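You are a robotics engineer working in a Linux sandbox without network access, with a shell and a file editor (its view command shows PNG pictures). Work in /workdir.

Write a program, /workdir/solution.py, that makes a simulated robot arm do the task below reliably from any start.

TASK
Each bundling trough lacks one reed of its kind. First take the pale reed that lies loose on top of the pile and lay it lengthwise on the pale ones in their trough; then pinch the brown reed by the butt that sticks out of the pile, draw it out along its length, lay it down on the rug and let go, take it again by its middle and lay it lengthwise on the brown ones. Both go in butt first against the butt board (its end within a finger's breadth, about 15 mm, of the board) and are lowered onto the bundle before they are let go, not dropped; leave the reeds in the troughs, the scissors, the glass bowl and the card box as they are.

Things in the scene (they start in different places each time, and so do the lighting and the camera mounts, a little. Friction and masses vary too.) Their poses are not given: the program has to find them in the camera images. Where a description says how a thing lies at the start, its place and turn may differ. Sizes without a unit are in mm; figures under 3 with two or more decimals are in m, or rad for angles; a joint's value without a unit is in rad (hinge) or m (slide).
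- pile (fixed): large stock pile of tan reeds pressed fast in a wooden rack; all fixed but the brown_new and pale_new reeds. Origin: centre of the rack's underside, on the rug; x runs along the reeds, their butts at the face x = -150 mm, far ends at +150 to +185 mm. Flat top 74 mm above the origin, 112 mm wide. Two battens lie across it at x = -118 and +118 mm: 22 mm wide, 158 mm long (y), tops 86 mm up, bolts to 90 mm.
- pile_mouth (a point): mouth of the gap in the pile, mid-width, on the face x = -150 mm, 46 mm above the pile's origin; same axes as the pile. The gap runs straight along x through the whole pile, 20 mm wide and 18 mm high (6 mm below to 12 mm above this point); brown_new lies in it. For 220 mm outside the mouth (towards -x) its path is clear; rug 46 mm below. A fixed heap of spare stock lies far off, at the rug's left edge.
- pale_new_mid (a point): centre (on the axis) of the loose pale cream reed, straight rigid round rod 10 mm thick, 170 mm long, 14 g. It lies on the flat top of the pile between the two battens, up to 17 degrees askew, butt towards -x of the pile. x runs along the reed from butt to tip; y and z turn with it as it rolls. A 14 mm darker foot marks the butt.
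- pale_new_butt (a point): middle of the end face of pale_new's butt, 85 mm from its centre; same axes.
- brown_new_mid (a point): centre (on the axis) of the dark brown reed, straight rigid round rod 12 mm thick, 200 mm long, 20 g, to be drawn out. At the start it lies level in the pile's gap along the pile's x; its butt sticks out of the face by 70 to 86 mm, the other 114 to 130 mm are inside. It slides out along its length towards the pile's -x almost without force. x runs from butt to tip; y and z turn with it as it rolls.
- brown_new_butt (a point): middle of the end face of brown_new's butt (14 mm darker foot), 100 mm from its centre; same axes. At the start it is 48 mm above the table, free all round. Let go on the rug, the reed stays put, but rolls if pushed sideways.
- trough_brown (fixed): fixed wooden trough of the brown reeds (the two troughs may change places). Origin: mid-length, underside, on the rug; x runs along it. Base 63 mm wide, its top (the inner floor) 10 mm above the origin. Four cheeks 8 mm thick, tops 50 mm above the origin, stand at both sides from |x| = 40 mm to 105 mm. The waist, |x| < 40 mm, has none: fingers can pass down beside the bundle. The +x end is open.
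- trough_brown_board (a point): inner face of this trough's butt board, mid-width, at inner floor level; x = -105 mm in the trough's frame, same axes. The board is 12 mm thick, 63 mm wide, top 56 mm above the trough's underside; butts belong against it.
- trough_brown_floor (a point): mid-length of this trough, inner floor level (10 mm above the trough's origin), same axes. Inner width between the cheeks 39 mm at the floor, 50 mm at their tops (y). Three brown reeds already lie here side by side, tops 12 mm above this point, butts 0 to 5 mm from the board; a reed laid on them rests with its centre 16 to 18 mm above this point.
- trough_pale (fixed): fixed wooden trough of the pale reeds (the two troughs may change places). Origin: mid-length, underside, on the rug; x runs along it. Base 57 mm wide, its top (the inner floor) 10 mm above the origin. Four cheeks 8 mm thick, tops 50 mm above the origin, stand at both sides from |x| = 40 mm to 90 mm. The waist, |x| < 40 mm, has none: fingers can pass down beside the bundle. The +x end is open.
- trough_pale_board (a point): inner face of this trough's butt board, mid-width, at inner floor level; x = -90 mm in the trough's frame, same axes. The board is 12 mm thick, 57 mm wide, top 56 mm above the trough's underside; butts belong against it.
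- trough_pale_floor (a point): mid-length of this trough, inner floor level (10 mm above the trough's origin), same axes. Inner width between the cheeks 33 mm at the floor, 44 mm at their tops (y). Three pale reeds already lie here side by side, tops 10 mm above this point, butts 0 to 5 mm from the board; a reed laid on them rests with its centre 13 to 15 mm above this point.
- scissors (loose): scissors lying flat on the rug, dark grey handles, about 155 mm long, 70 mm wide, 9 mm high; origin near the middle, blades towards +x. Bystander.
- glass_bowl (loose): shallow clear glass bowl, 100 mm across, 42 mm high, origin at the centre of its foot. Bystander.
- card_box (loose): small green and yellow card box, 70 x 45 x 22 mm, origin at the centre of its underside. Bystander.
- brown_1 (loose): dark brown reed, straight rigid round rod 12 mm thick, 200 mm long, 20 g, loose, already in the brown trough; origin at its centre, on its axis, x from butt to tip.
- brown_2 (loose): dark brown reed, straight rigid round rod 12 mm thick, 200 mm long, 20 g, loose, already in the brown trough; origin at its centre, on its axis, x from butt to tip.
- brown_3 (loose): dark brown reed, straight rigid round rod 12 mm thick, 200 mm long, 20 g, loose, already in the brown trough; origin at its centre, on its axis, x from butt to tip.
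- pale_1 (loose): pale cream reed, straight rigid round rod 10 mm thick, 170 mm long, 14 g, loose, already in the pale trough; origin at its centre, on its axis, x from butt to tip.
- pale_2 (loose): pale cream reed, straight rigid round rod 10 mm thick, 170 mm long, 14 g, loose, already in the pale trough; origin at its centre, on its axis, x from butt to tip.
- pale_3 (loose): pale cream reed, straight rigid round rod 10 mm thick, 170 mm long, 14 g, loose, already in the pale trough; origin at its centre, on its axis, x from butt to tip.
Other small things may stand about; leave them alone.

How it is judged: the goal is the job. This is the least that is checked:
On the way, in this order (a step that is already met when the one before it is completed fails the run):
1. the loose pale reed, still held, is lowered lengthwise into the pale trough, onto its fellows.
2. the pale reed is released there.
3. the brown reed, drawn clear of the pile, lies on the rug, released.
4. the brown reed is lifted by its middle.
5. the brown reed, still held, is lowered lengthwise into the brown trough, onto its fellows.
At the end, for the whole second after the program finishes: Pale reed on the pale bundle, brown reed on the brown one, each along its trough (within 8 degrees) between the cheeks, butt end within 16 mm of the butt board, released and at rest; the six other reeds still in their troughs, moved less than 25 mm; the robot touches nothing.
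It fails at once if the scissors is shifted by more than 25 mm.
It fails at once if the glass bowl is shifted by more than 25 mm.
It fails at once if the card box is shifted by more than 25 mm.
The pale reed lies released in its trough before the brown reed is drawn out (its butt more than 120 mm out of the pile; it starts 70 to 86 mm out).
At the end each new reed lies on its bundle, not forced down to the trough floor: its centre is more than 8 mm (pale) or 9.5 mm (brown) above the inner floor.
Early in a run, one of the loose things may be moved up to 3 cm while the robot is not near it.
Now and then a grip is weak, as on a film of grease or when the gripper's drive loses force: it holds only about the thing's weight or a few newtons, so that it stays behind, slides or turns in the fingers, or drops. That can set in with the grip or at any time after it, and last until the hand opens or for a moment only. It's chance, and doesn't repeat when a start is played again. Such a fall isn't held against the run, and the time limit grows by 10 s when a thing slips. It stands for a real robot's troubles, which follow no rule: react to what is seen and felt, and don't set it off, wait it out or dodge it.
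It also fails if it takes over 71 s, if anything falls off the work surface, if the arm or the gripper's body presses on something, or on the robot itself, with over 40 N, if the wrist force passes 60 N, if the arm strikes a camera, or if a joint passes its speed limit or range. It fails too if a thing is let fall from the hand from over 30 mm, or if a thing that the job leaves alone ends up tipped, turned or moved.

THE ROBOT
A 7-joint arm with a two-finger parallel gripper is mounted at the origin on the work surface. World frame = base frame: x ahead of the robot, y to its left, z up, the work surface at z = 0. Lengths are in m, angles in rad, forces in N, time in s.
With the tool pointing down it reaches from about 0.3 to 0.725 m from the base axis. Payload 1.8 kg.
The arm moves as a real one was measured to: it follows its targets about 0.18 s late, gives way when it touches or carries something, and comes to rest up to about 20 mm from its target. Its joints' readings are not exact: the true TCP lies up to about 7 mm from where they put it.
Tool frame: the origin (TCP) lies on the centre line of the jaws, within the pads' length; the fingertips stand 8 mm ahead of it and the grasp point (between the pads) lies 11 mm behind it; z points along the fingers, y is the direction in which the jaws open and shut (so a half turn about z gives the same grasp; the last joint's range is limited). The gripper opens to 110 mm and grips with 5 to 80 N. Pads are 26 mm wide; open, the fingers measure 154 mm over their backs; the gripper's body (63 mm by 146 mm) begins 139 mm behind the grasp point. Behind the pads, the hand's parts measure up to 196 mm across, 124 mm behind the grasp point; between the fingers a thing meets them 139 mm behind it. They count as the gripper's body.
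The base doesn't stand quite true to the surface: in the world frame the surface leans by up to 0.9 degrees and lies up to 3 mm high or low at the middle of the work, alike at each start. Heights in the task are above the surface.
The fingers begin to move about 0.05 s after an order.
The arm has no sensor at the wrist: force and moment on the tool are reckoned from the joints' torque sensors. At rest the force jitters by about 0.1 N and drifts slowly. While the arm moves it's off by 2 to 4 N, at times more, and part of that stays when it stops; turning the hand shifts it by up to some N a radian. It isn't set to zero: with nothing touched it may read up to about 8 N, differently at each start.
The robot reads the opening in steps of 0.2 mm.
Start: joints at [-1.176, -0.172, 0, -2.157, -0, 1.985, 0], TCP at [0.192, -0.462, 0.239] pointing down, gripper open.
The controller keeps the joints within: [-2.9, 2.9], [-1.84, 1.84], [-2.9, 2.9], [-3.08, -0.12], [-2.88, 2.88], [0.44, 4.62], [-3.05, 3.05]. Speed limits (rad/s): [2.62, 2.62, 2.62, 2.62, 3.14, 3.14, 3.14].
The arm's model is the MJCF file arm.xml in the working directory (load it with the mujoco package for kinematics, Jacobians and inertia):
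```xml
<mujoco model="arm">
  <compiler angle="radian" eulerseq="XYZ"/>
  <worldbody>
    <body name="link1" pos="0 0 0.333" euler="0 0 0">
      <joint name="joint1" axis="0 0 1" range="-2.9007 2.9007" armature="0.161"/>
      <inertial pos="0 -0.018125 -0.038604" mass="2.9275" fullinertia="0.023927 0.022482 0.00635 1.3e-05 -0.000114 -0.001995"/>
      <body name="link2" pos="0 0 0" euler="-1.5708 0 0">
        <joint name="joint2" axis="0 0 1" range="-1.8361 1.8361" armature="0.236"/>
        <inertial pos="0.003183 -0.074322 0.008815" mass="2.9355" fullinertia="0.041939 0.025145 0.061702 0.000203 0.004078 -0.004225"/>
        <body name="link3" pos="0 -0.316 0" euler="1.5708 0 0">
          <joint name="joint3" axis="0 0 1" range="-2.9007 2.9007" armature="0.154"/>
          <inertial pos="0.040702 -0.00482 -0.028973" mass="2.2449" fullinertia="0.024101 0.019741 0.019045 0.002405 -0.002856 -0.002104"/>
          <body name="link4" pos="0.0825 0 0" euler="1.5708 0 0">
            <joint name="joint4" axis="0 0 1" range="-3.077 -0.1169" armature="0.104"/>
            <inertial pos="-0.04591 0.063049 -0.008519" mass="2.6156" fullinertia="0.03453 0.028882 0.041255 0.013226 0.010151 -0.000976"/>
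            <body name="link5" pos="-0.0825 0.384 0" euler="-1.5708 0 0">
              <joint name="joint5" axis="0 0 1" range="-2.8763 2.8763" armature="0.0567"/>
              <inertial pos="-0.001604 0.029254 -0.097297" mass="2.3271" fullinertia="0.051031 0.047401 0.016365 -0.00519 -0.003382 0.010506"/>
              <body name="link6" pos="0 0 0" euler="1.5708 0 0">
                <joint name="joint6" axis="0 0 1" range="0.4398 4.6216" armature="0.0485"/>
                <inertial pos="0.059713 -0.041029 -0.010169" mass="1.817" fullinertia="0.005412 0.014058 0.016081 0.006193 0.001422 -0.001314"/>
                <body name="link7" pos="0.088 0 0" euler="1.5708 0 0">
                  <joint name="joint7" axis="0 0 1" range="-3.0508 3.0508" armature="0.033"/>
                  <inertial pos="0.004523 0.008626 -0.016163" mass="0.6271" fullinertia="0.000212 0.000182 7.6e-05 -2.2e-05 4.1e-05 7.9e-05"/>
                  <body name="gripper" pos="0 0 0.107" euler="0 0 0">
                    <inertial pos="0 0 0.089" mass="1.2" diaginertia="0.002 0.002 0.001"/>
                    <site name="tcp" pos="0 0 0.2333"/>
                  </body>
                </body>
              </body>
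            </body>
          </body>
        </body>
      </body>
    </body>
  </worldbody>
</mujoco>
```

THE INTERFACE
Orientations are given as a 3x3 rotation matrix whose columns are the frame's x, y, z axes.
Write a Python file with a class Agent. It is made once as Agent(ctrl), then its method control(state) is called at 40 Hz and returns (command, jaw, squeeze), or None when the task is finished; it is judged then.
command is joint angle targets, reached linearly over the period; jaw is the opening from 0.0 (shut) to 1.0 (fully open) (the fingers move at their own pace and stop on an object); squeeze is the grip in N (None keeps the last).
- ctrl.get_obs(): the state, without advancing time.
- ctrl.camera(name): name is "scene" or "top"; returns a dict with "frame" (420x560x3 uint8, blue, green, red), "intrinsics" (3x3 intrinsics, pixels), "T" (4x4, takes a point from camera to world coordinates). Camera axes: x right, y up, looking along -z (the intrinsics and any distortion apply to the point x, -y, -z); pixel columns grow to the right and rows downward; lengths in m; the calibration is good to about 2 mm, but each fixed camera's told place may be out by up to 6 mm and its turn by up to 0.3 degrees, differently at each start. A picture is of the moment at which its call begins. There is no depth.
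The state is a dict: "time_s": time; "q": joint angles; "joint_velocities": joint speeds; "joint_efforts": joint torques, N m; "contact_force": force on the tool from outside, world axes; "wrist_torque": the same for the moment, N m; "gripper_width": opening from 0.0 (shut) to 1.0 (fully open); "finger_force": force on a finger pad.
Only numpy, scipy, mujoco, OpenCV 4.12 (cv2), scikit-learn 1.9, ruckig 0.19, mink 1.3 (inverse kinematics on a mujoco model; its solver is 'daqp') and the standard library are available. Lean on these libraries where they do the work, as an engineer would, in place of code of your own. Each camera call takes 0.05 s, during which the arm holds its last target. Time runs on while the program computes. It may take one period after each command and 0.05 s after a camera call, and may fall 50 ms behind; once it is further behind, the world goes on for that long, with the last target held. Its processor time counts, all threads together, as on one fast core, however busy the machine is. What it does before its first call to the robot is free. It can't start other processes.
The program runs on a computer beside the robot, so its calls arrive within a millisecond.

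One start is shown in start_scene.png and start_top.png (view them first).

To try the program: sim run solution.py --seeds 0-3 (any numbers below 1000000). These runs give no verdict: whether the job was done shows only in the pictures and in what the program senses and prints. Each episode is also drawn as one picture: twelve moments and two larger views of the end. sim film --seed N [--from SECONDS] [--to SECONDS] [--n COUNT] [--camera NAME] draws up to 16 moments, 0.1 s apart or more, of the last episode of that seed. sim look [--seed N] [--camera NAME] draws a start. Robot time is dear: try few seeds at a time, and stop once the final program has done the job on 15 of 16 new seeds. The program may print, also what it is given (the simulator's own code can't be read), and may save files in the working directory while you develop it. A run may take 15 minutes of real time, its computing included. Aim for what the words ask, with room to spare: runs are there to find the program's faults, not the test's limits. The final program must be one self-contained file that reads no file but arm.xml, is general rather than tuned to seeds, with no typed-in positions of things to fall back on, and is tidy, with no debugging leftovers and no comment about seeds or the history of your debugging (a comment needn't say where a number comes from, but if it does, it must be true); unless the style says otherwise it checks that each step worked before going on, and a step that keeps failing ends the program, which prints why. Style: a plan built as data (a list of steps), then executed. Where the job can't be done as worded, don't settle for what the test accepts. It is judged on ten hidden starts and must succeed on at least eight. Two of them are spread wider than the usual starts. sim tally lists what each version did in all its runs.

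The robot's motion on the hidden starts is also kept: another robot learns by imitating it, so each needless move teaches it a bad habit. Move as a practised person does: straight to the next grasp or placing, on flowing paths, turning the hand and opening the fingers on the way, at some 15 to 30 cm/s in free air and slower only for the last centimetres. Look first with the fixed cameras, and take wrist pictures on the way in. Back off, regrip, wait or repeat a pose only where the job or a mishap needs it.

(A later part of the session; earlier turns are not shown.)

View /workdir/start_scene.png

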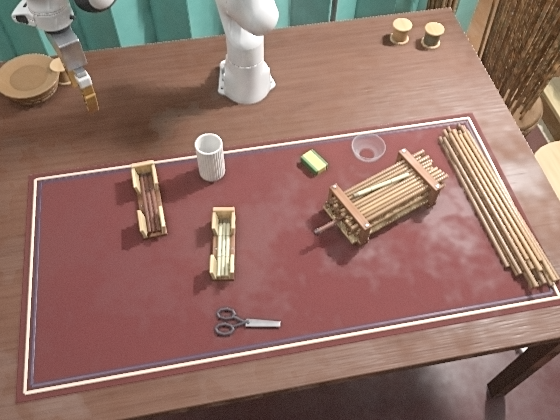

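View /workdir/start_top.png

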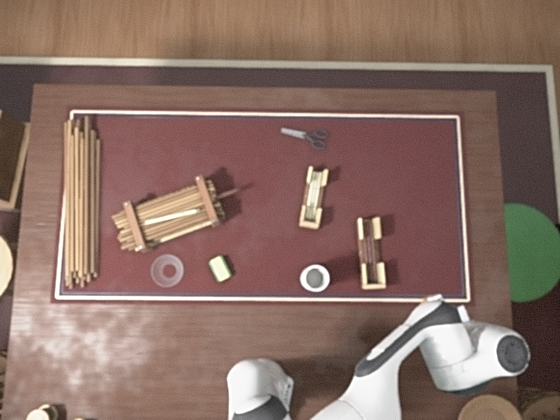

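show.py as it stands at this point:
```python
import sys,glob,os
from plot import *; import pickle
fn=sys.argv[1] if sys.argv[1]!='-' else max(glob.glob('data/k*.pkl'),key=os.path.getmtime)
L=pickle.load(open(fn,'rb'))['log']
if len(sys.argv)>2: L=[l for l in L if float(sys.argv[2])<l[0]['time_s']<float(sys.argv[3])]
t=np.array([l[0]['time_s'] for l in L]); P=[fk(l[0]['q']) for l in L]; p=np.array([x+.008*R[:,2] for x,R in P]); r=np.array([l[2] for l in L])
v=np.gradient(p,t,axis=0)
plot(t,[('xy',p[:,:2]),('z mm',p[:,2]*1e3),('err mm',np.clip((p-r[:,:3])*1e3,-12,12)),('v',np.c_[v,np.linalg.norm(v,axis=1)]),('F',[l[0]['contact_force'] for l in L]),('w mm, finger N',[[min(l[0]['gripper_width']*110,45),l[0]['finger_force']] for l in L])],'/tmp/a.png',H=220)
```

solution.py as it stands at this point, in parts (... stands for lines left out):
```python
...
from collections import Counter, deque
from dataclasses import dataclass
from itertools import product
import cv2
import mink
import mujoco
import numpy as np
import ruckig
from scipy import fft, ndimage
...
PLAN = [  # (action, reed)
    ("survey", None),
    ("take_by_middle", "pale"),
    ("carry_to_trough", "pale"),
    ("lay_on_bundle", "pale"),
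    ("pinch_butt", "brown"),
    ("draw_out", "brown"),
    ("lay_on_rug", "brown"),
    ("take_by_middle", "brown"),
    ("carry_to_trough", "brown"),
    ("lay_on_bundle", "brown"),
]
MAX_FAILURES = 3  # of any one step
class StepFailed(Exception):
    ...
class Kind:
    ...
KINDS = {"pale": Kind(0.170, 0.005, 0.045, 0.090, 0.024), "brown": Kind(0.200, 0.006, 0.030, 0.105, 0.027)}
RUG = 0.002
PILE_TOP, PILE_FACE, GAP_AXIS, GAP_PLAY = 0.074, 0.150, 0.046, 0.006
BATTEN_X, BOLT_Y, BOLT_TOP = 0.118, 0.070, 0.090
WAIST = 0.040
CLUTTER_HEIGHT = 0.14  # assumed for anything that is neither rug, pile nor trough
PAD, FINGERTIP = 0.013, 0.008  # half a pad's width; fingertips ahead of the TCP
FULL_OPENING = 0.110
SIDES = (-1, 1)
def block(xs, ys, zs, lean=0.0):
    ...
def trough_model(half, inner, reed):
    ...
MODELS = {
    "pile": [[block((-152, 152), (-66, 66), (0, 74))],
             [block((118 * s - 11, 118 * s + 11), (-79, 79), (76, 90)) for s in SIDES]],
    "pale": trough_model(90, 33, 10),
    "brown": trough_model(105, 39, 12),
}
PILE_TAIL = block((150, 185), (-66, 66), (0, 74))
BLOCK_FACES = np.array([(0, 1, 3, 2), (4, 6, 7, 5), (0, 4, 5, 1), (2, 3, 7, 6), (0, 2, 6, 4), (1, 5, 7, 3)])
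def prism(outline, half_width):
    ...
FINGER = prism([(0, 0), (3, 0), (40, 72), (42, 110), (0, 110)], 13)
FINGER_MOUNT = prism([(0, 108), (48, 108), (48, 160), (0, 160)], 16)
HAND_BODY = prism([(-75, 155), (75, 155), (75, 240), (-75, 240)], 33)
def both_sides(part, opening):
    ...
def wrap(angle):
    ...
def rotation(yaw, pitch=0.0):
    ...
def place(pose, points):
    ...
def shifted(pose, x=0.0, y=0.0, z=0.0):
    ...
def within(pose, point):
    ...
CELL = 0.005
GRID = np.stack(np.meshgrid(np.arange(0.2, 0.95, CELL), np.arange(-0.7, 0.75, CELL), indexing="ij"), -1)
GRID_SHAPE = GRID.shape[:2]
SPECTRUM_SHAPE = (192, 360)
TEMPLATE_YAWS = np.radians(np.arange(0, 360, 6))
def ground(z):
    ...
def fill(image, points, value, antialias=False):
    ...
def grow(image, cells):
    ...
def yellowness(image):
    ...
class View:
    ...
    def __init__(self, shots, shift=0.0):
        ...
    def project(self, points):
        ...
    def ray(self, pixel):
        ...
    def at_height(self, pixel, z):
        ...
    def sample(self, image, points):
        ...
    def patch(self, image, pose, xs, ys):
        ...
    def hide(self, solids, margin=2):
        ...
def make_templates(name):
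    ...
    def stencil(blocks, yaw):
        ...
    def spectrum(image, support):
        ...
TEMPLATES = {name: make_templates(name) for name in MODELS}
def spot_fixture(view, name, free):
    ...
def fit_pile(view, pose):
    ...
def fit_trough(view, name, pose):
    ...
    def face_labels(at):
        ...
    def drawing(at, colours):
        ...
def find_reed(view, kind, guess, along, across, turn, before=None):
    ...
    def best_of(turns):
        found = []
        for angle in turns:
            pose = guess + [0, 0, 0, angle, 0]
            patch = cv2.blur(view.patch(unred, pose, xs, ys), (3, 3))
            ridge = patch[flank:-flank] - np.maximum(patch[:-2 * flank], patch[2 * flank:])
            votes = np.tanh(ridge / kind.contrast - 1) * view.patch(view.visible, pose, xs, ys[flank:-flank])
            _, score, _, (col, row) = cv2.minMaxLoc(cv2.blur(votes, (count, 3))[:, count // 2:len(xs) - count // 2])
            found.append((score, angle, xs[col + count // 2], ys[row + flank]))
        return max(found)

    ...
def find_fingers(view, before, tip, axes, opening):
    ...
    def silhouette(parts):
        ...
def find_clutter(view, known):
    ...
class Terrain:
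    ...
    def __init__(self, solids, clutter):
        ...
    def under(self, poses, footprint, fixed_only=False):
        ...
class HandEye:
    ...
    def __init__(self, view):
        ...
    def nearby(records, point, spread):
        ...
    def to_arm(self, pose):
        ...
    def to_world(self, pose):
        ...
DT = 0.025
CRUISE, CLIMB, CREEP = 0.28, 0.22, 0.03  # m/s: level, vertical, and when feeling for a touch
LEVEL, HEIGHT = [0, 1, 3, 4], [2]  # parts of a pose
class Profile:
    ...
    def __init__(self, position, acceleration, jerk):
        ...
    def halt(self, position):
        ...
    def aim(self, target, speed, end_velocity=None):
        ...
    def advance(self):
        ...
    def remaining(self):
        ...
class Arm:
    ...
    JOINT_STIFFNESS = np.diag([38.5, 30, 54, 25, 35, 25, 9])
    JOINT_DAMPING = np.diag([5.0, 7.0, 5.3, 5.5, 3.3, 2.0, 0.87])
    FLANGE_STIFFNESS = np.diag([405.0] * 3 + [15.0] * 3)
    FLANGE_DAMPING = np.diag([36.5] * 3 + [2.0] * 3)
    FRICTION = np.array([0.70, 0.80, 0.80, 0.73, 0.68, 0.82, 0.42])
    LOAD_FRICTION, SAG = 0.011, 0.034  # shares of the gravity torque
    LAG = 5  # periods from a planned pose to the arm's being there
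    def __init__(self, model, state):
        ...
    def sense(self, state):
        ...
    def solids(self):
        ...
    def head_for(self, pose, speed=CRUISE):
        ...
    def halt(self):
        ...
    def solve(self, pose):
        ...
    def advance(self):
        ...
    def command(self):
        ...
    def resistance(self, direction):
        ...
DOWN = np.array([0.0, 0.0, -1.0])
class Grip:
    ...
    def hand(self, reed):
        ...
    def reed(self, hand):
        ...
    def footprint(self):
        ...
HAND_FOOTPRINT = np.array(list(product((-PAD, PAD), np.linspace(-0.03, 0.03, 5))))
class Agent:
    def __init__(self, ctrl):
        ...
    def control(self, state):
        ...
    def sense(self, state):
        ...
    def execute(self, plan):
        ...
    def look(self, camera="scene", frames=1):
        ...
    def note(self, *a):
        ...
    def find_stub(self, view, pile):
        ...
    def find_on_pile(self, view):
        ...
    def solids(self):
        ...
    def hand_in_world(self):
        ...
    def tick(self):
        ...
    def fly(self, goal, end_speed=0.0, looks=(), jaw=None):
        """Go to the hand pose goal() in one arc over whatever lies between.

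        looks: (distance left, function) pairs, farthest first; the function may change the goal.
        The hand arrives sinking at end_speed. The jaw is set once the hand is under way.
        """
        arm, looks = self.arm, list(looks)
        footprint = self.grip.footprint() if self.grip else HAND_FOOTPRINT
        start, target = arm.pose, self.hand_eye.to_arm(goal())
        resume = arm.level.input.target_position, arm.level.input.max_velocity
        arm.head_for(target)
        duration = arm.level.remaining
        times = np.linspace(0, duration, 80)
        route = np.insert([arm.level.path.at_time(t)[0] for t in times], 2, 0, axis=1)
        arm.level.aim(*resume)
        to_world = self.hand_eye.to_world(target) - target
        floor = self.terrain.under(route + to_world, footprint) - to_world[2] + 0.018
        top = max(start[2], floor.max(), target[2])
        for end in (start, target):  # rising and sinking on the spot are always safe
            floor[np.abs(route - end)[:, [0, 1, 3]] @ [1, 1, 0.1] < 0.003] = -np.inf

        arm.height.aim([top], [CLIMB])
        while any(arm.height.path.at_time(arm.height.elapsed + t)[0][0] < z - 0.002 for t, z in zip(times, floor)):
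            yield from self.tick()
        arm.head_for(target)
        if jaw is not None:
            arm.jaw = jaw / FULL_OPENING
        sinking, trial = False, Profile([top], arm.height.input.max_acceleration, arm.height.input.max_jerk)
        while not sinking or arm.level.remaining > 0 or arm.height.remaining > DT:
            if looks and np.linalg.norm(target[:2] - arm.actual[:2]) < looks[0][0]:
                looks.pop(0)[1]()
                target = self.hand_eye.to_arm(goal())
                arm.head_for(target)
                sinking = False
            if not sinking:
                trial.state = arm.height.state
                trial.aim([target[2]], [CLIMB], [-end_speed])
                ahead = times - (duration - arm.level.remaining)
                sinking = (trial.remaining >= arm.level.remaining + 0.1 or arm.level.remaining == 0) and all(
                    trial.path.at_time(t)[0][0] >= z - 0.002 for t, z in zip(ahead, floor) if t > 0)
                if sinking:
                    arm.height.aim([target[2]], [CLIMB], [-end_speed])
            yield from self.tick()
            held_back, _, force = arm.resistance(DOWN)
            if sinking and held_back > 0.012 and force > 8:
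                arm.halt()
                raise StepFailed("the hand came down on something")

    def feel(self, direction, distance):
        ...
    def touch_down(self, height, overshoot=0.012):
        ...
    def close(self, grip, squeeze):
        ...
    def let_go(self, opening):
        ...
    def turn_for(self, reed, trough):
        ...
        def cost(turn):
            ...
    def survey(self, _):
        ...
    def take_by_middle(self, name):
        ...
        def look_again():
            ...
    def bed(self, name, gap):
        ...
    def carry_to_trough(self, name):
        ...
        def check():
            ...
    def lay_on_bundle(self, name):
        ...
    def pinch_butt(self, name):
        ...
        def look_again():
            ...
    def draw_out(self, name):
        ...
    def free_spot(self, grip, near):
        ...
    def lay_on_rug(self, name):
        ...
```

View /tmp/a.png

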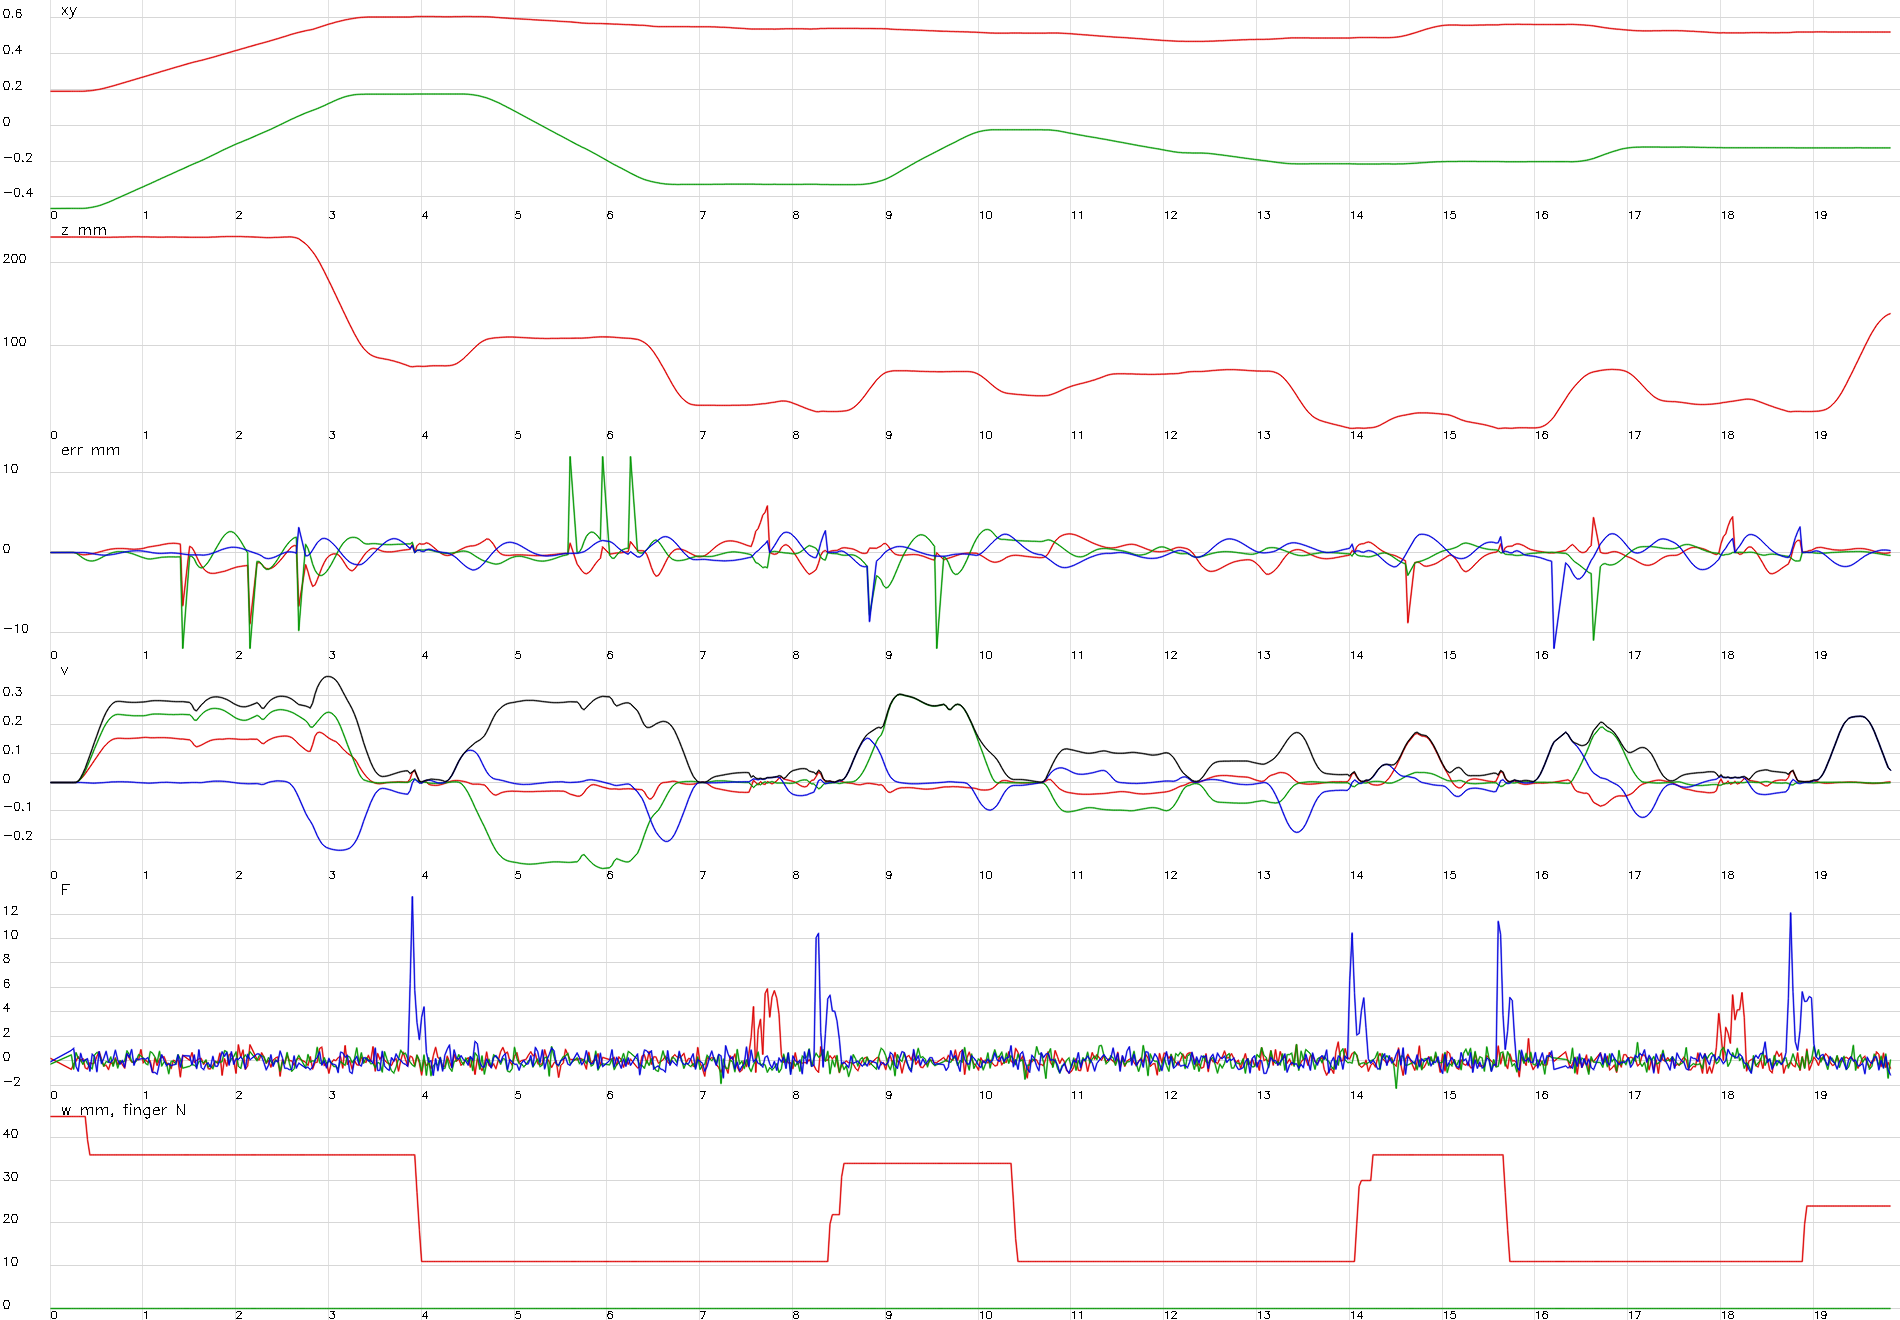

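```bash
cd /workdir; python - <<'E'
s=open('solution.py').read()
s=s.replace("""        if jaw is not None:
            arm.jaw = jaw / FULL_OPENING
        sinking,""","""        sinking,""")
s=s.replace("""            if not sinking:
                trial.state""","""            if jaw and np.linalg.norm((arm.actual - start)[:3]) > 0.02:
                arm.jaw = jaw / FULL_OPENING
            if not sinking:
                trial.state""")
s=s.replace("pose = guess + [0, 0, 0, angle, 0]\n","pose = guess + [0, 0, kind.radius / 2, angle, 0]  # the lit upper side is what shows\n")
open('solution.py','w').write(s)
E
cat > go.sh <<'E'
cd /workdir; cat solution.py tail.py > dev.py; sim run dev.py --seeds $1 > last.txt; cat last.txt
awk '/^seed [0-9]+:/{s=$2} /^ *key /{print s,$2}' last.txt | tr -d : | while read s k; do mv data/k$k.pkl data/r$s.pkl; done
E
rm data/k*; sh go.sh 5; python show.py data/r5.pkl
```

View /tmp/a.png

```text
seed 5: ran (13.33 s, 0.33 s of it while the program computed)
  peaks (forces smoothed over 0.04 s; joint_speed as a share of its limit): {'wrist_N': 6.54, 'joint_speed': 0.46}
  printed:
    0.20 pile [ 525.   336.1    0.  1749.7    0. ] [  1.7  -3.7   0.  -13.1   0. ] 0.85 0.82
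    0.20 pale [ 538.5 -236.9    0.  -172.5    0. ] [-0.1 -4.4  0.  10.1  0. ] 0.85 0.87
    0.20 brown [ 522.6 -423.2    0.   141.3    0. ] [ 0.1 -4.6  0.   4.4  0. ] 0.88 0.81
    0.20 reeds [-134.     1.5   48. ] 0.25 [0.25, 0.25, -0.02, -0.04] [10.7 13.1 81. ] 0.84
    2.06 fingers [ 328.6 -115.1  231.4  128.8    1.2] [-0.8 -1.2] 0.83
    2.11 again [0. 0. 0.] -0.57 0.84
    2.78 fingers [400.   71.  230.2 813.6   0.9] [-0.2 -0.2] 0.69
    2.83 again [0. 0. 0.] 0.0 0.84
    3.33 fingers [ 453.2  215.3  227.1 1321.7    1. ] [-2.3 -1.2] 0.88
    3.38 again [0. 0. 0.] 0.0 0.84
    4.71 touch [ 0.  0. -1.] [ 509.8  344.7   77.2 1848.6    0.1] [ 514.9  349.2   77.2 1848.6    0.1] 1.35 4.4 4
    4.96 closed 6.94
    6.83 fingers [535.6  10.  111.  673.8   0.6] [-1.2 -0.3] 0.87
    6.88 held [6.4 3.9 0. ] -5.73 0.33
    7.18 fingers [541.5 -86.5 111.9 352.6  -1.5] [-0.8 -0.7] 0.88
    7.23 held [ 6.6  5.4 -0. ] -5.73 0.34
    7.48 fingers [ 544.6 -170.9  110.8   91.5   -0.7] [-1.2 -0.7] 0.82
    7.53 held [ 8.  -1.3 -0. ] 1.15 0.35
    8.91 touch [-1.   0.2  0. ] [ 535.1 -236.8   32.7 -178.2  -10.9] [ 538.8 -234.4   33.9 -178.2  -10.9] 4.87 2.76 8
    9.48 touch [ 0.  0. -1.] [ 539.1 -238.5   23.8 -177.8  -12.7] [ 542.7 -236.2   25.  -177.8  -12.7] 2.47 4.13 5
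    10.41 fingers [ 547.7 -161.9   43.7 -418.9   -9.3] [-0.8 -2.3] 0.77
    10.46 stub [0. 0. 0.] 0.25
    11.06 fingers [ 556.5   20.6   43.1 -966.9   -5.5] [-1.3 -2.2] 0.84
    11.11 stub [ 2. -0.  0.] 0.25
    12.03 closed 5.92
    12.0 s: pinch_butt (brown) failed: the fingers closed to 6 mm, not on the reed
    key 70606 slow [(0.0, 0.56)]
seed 5 drawn, picture: /workdir/pics/film_21_5.png
1 run
```

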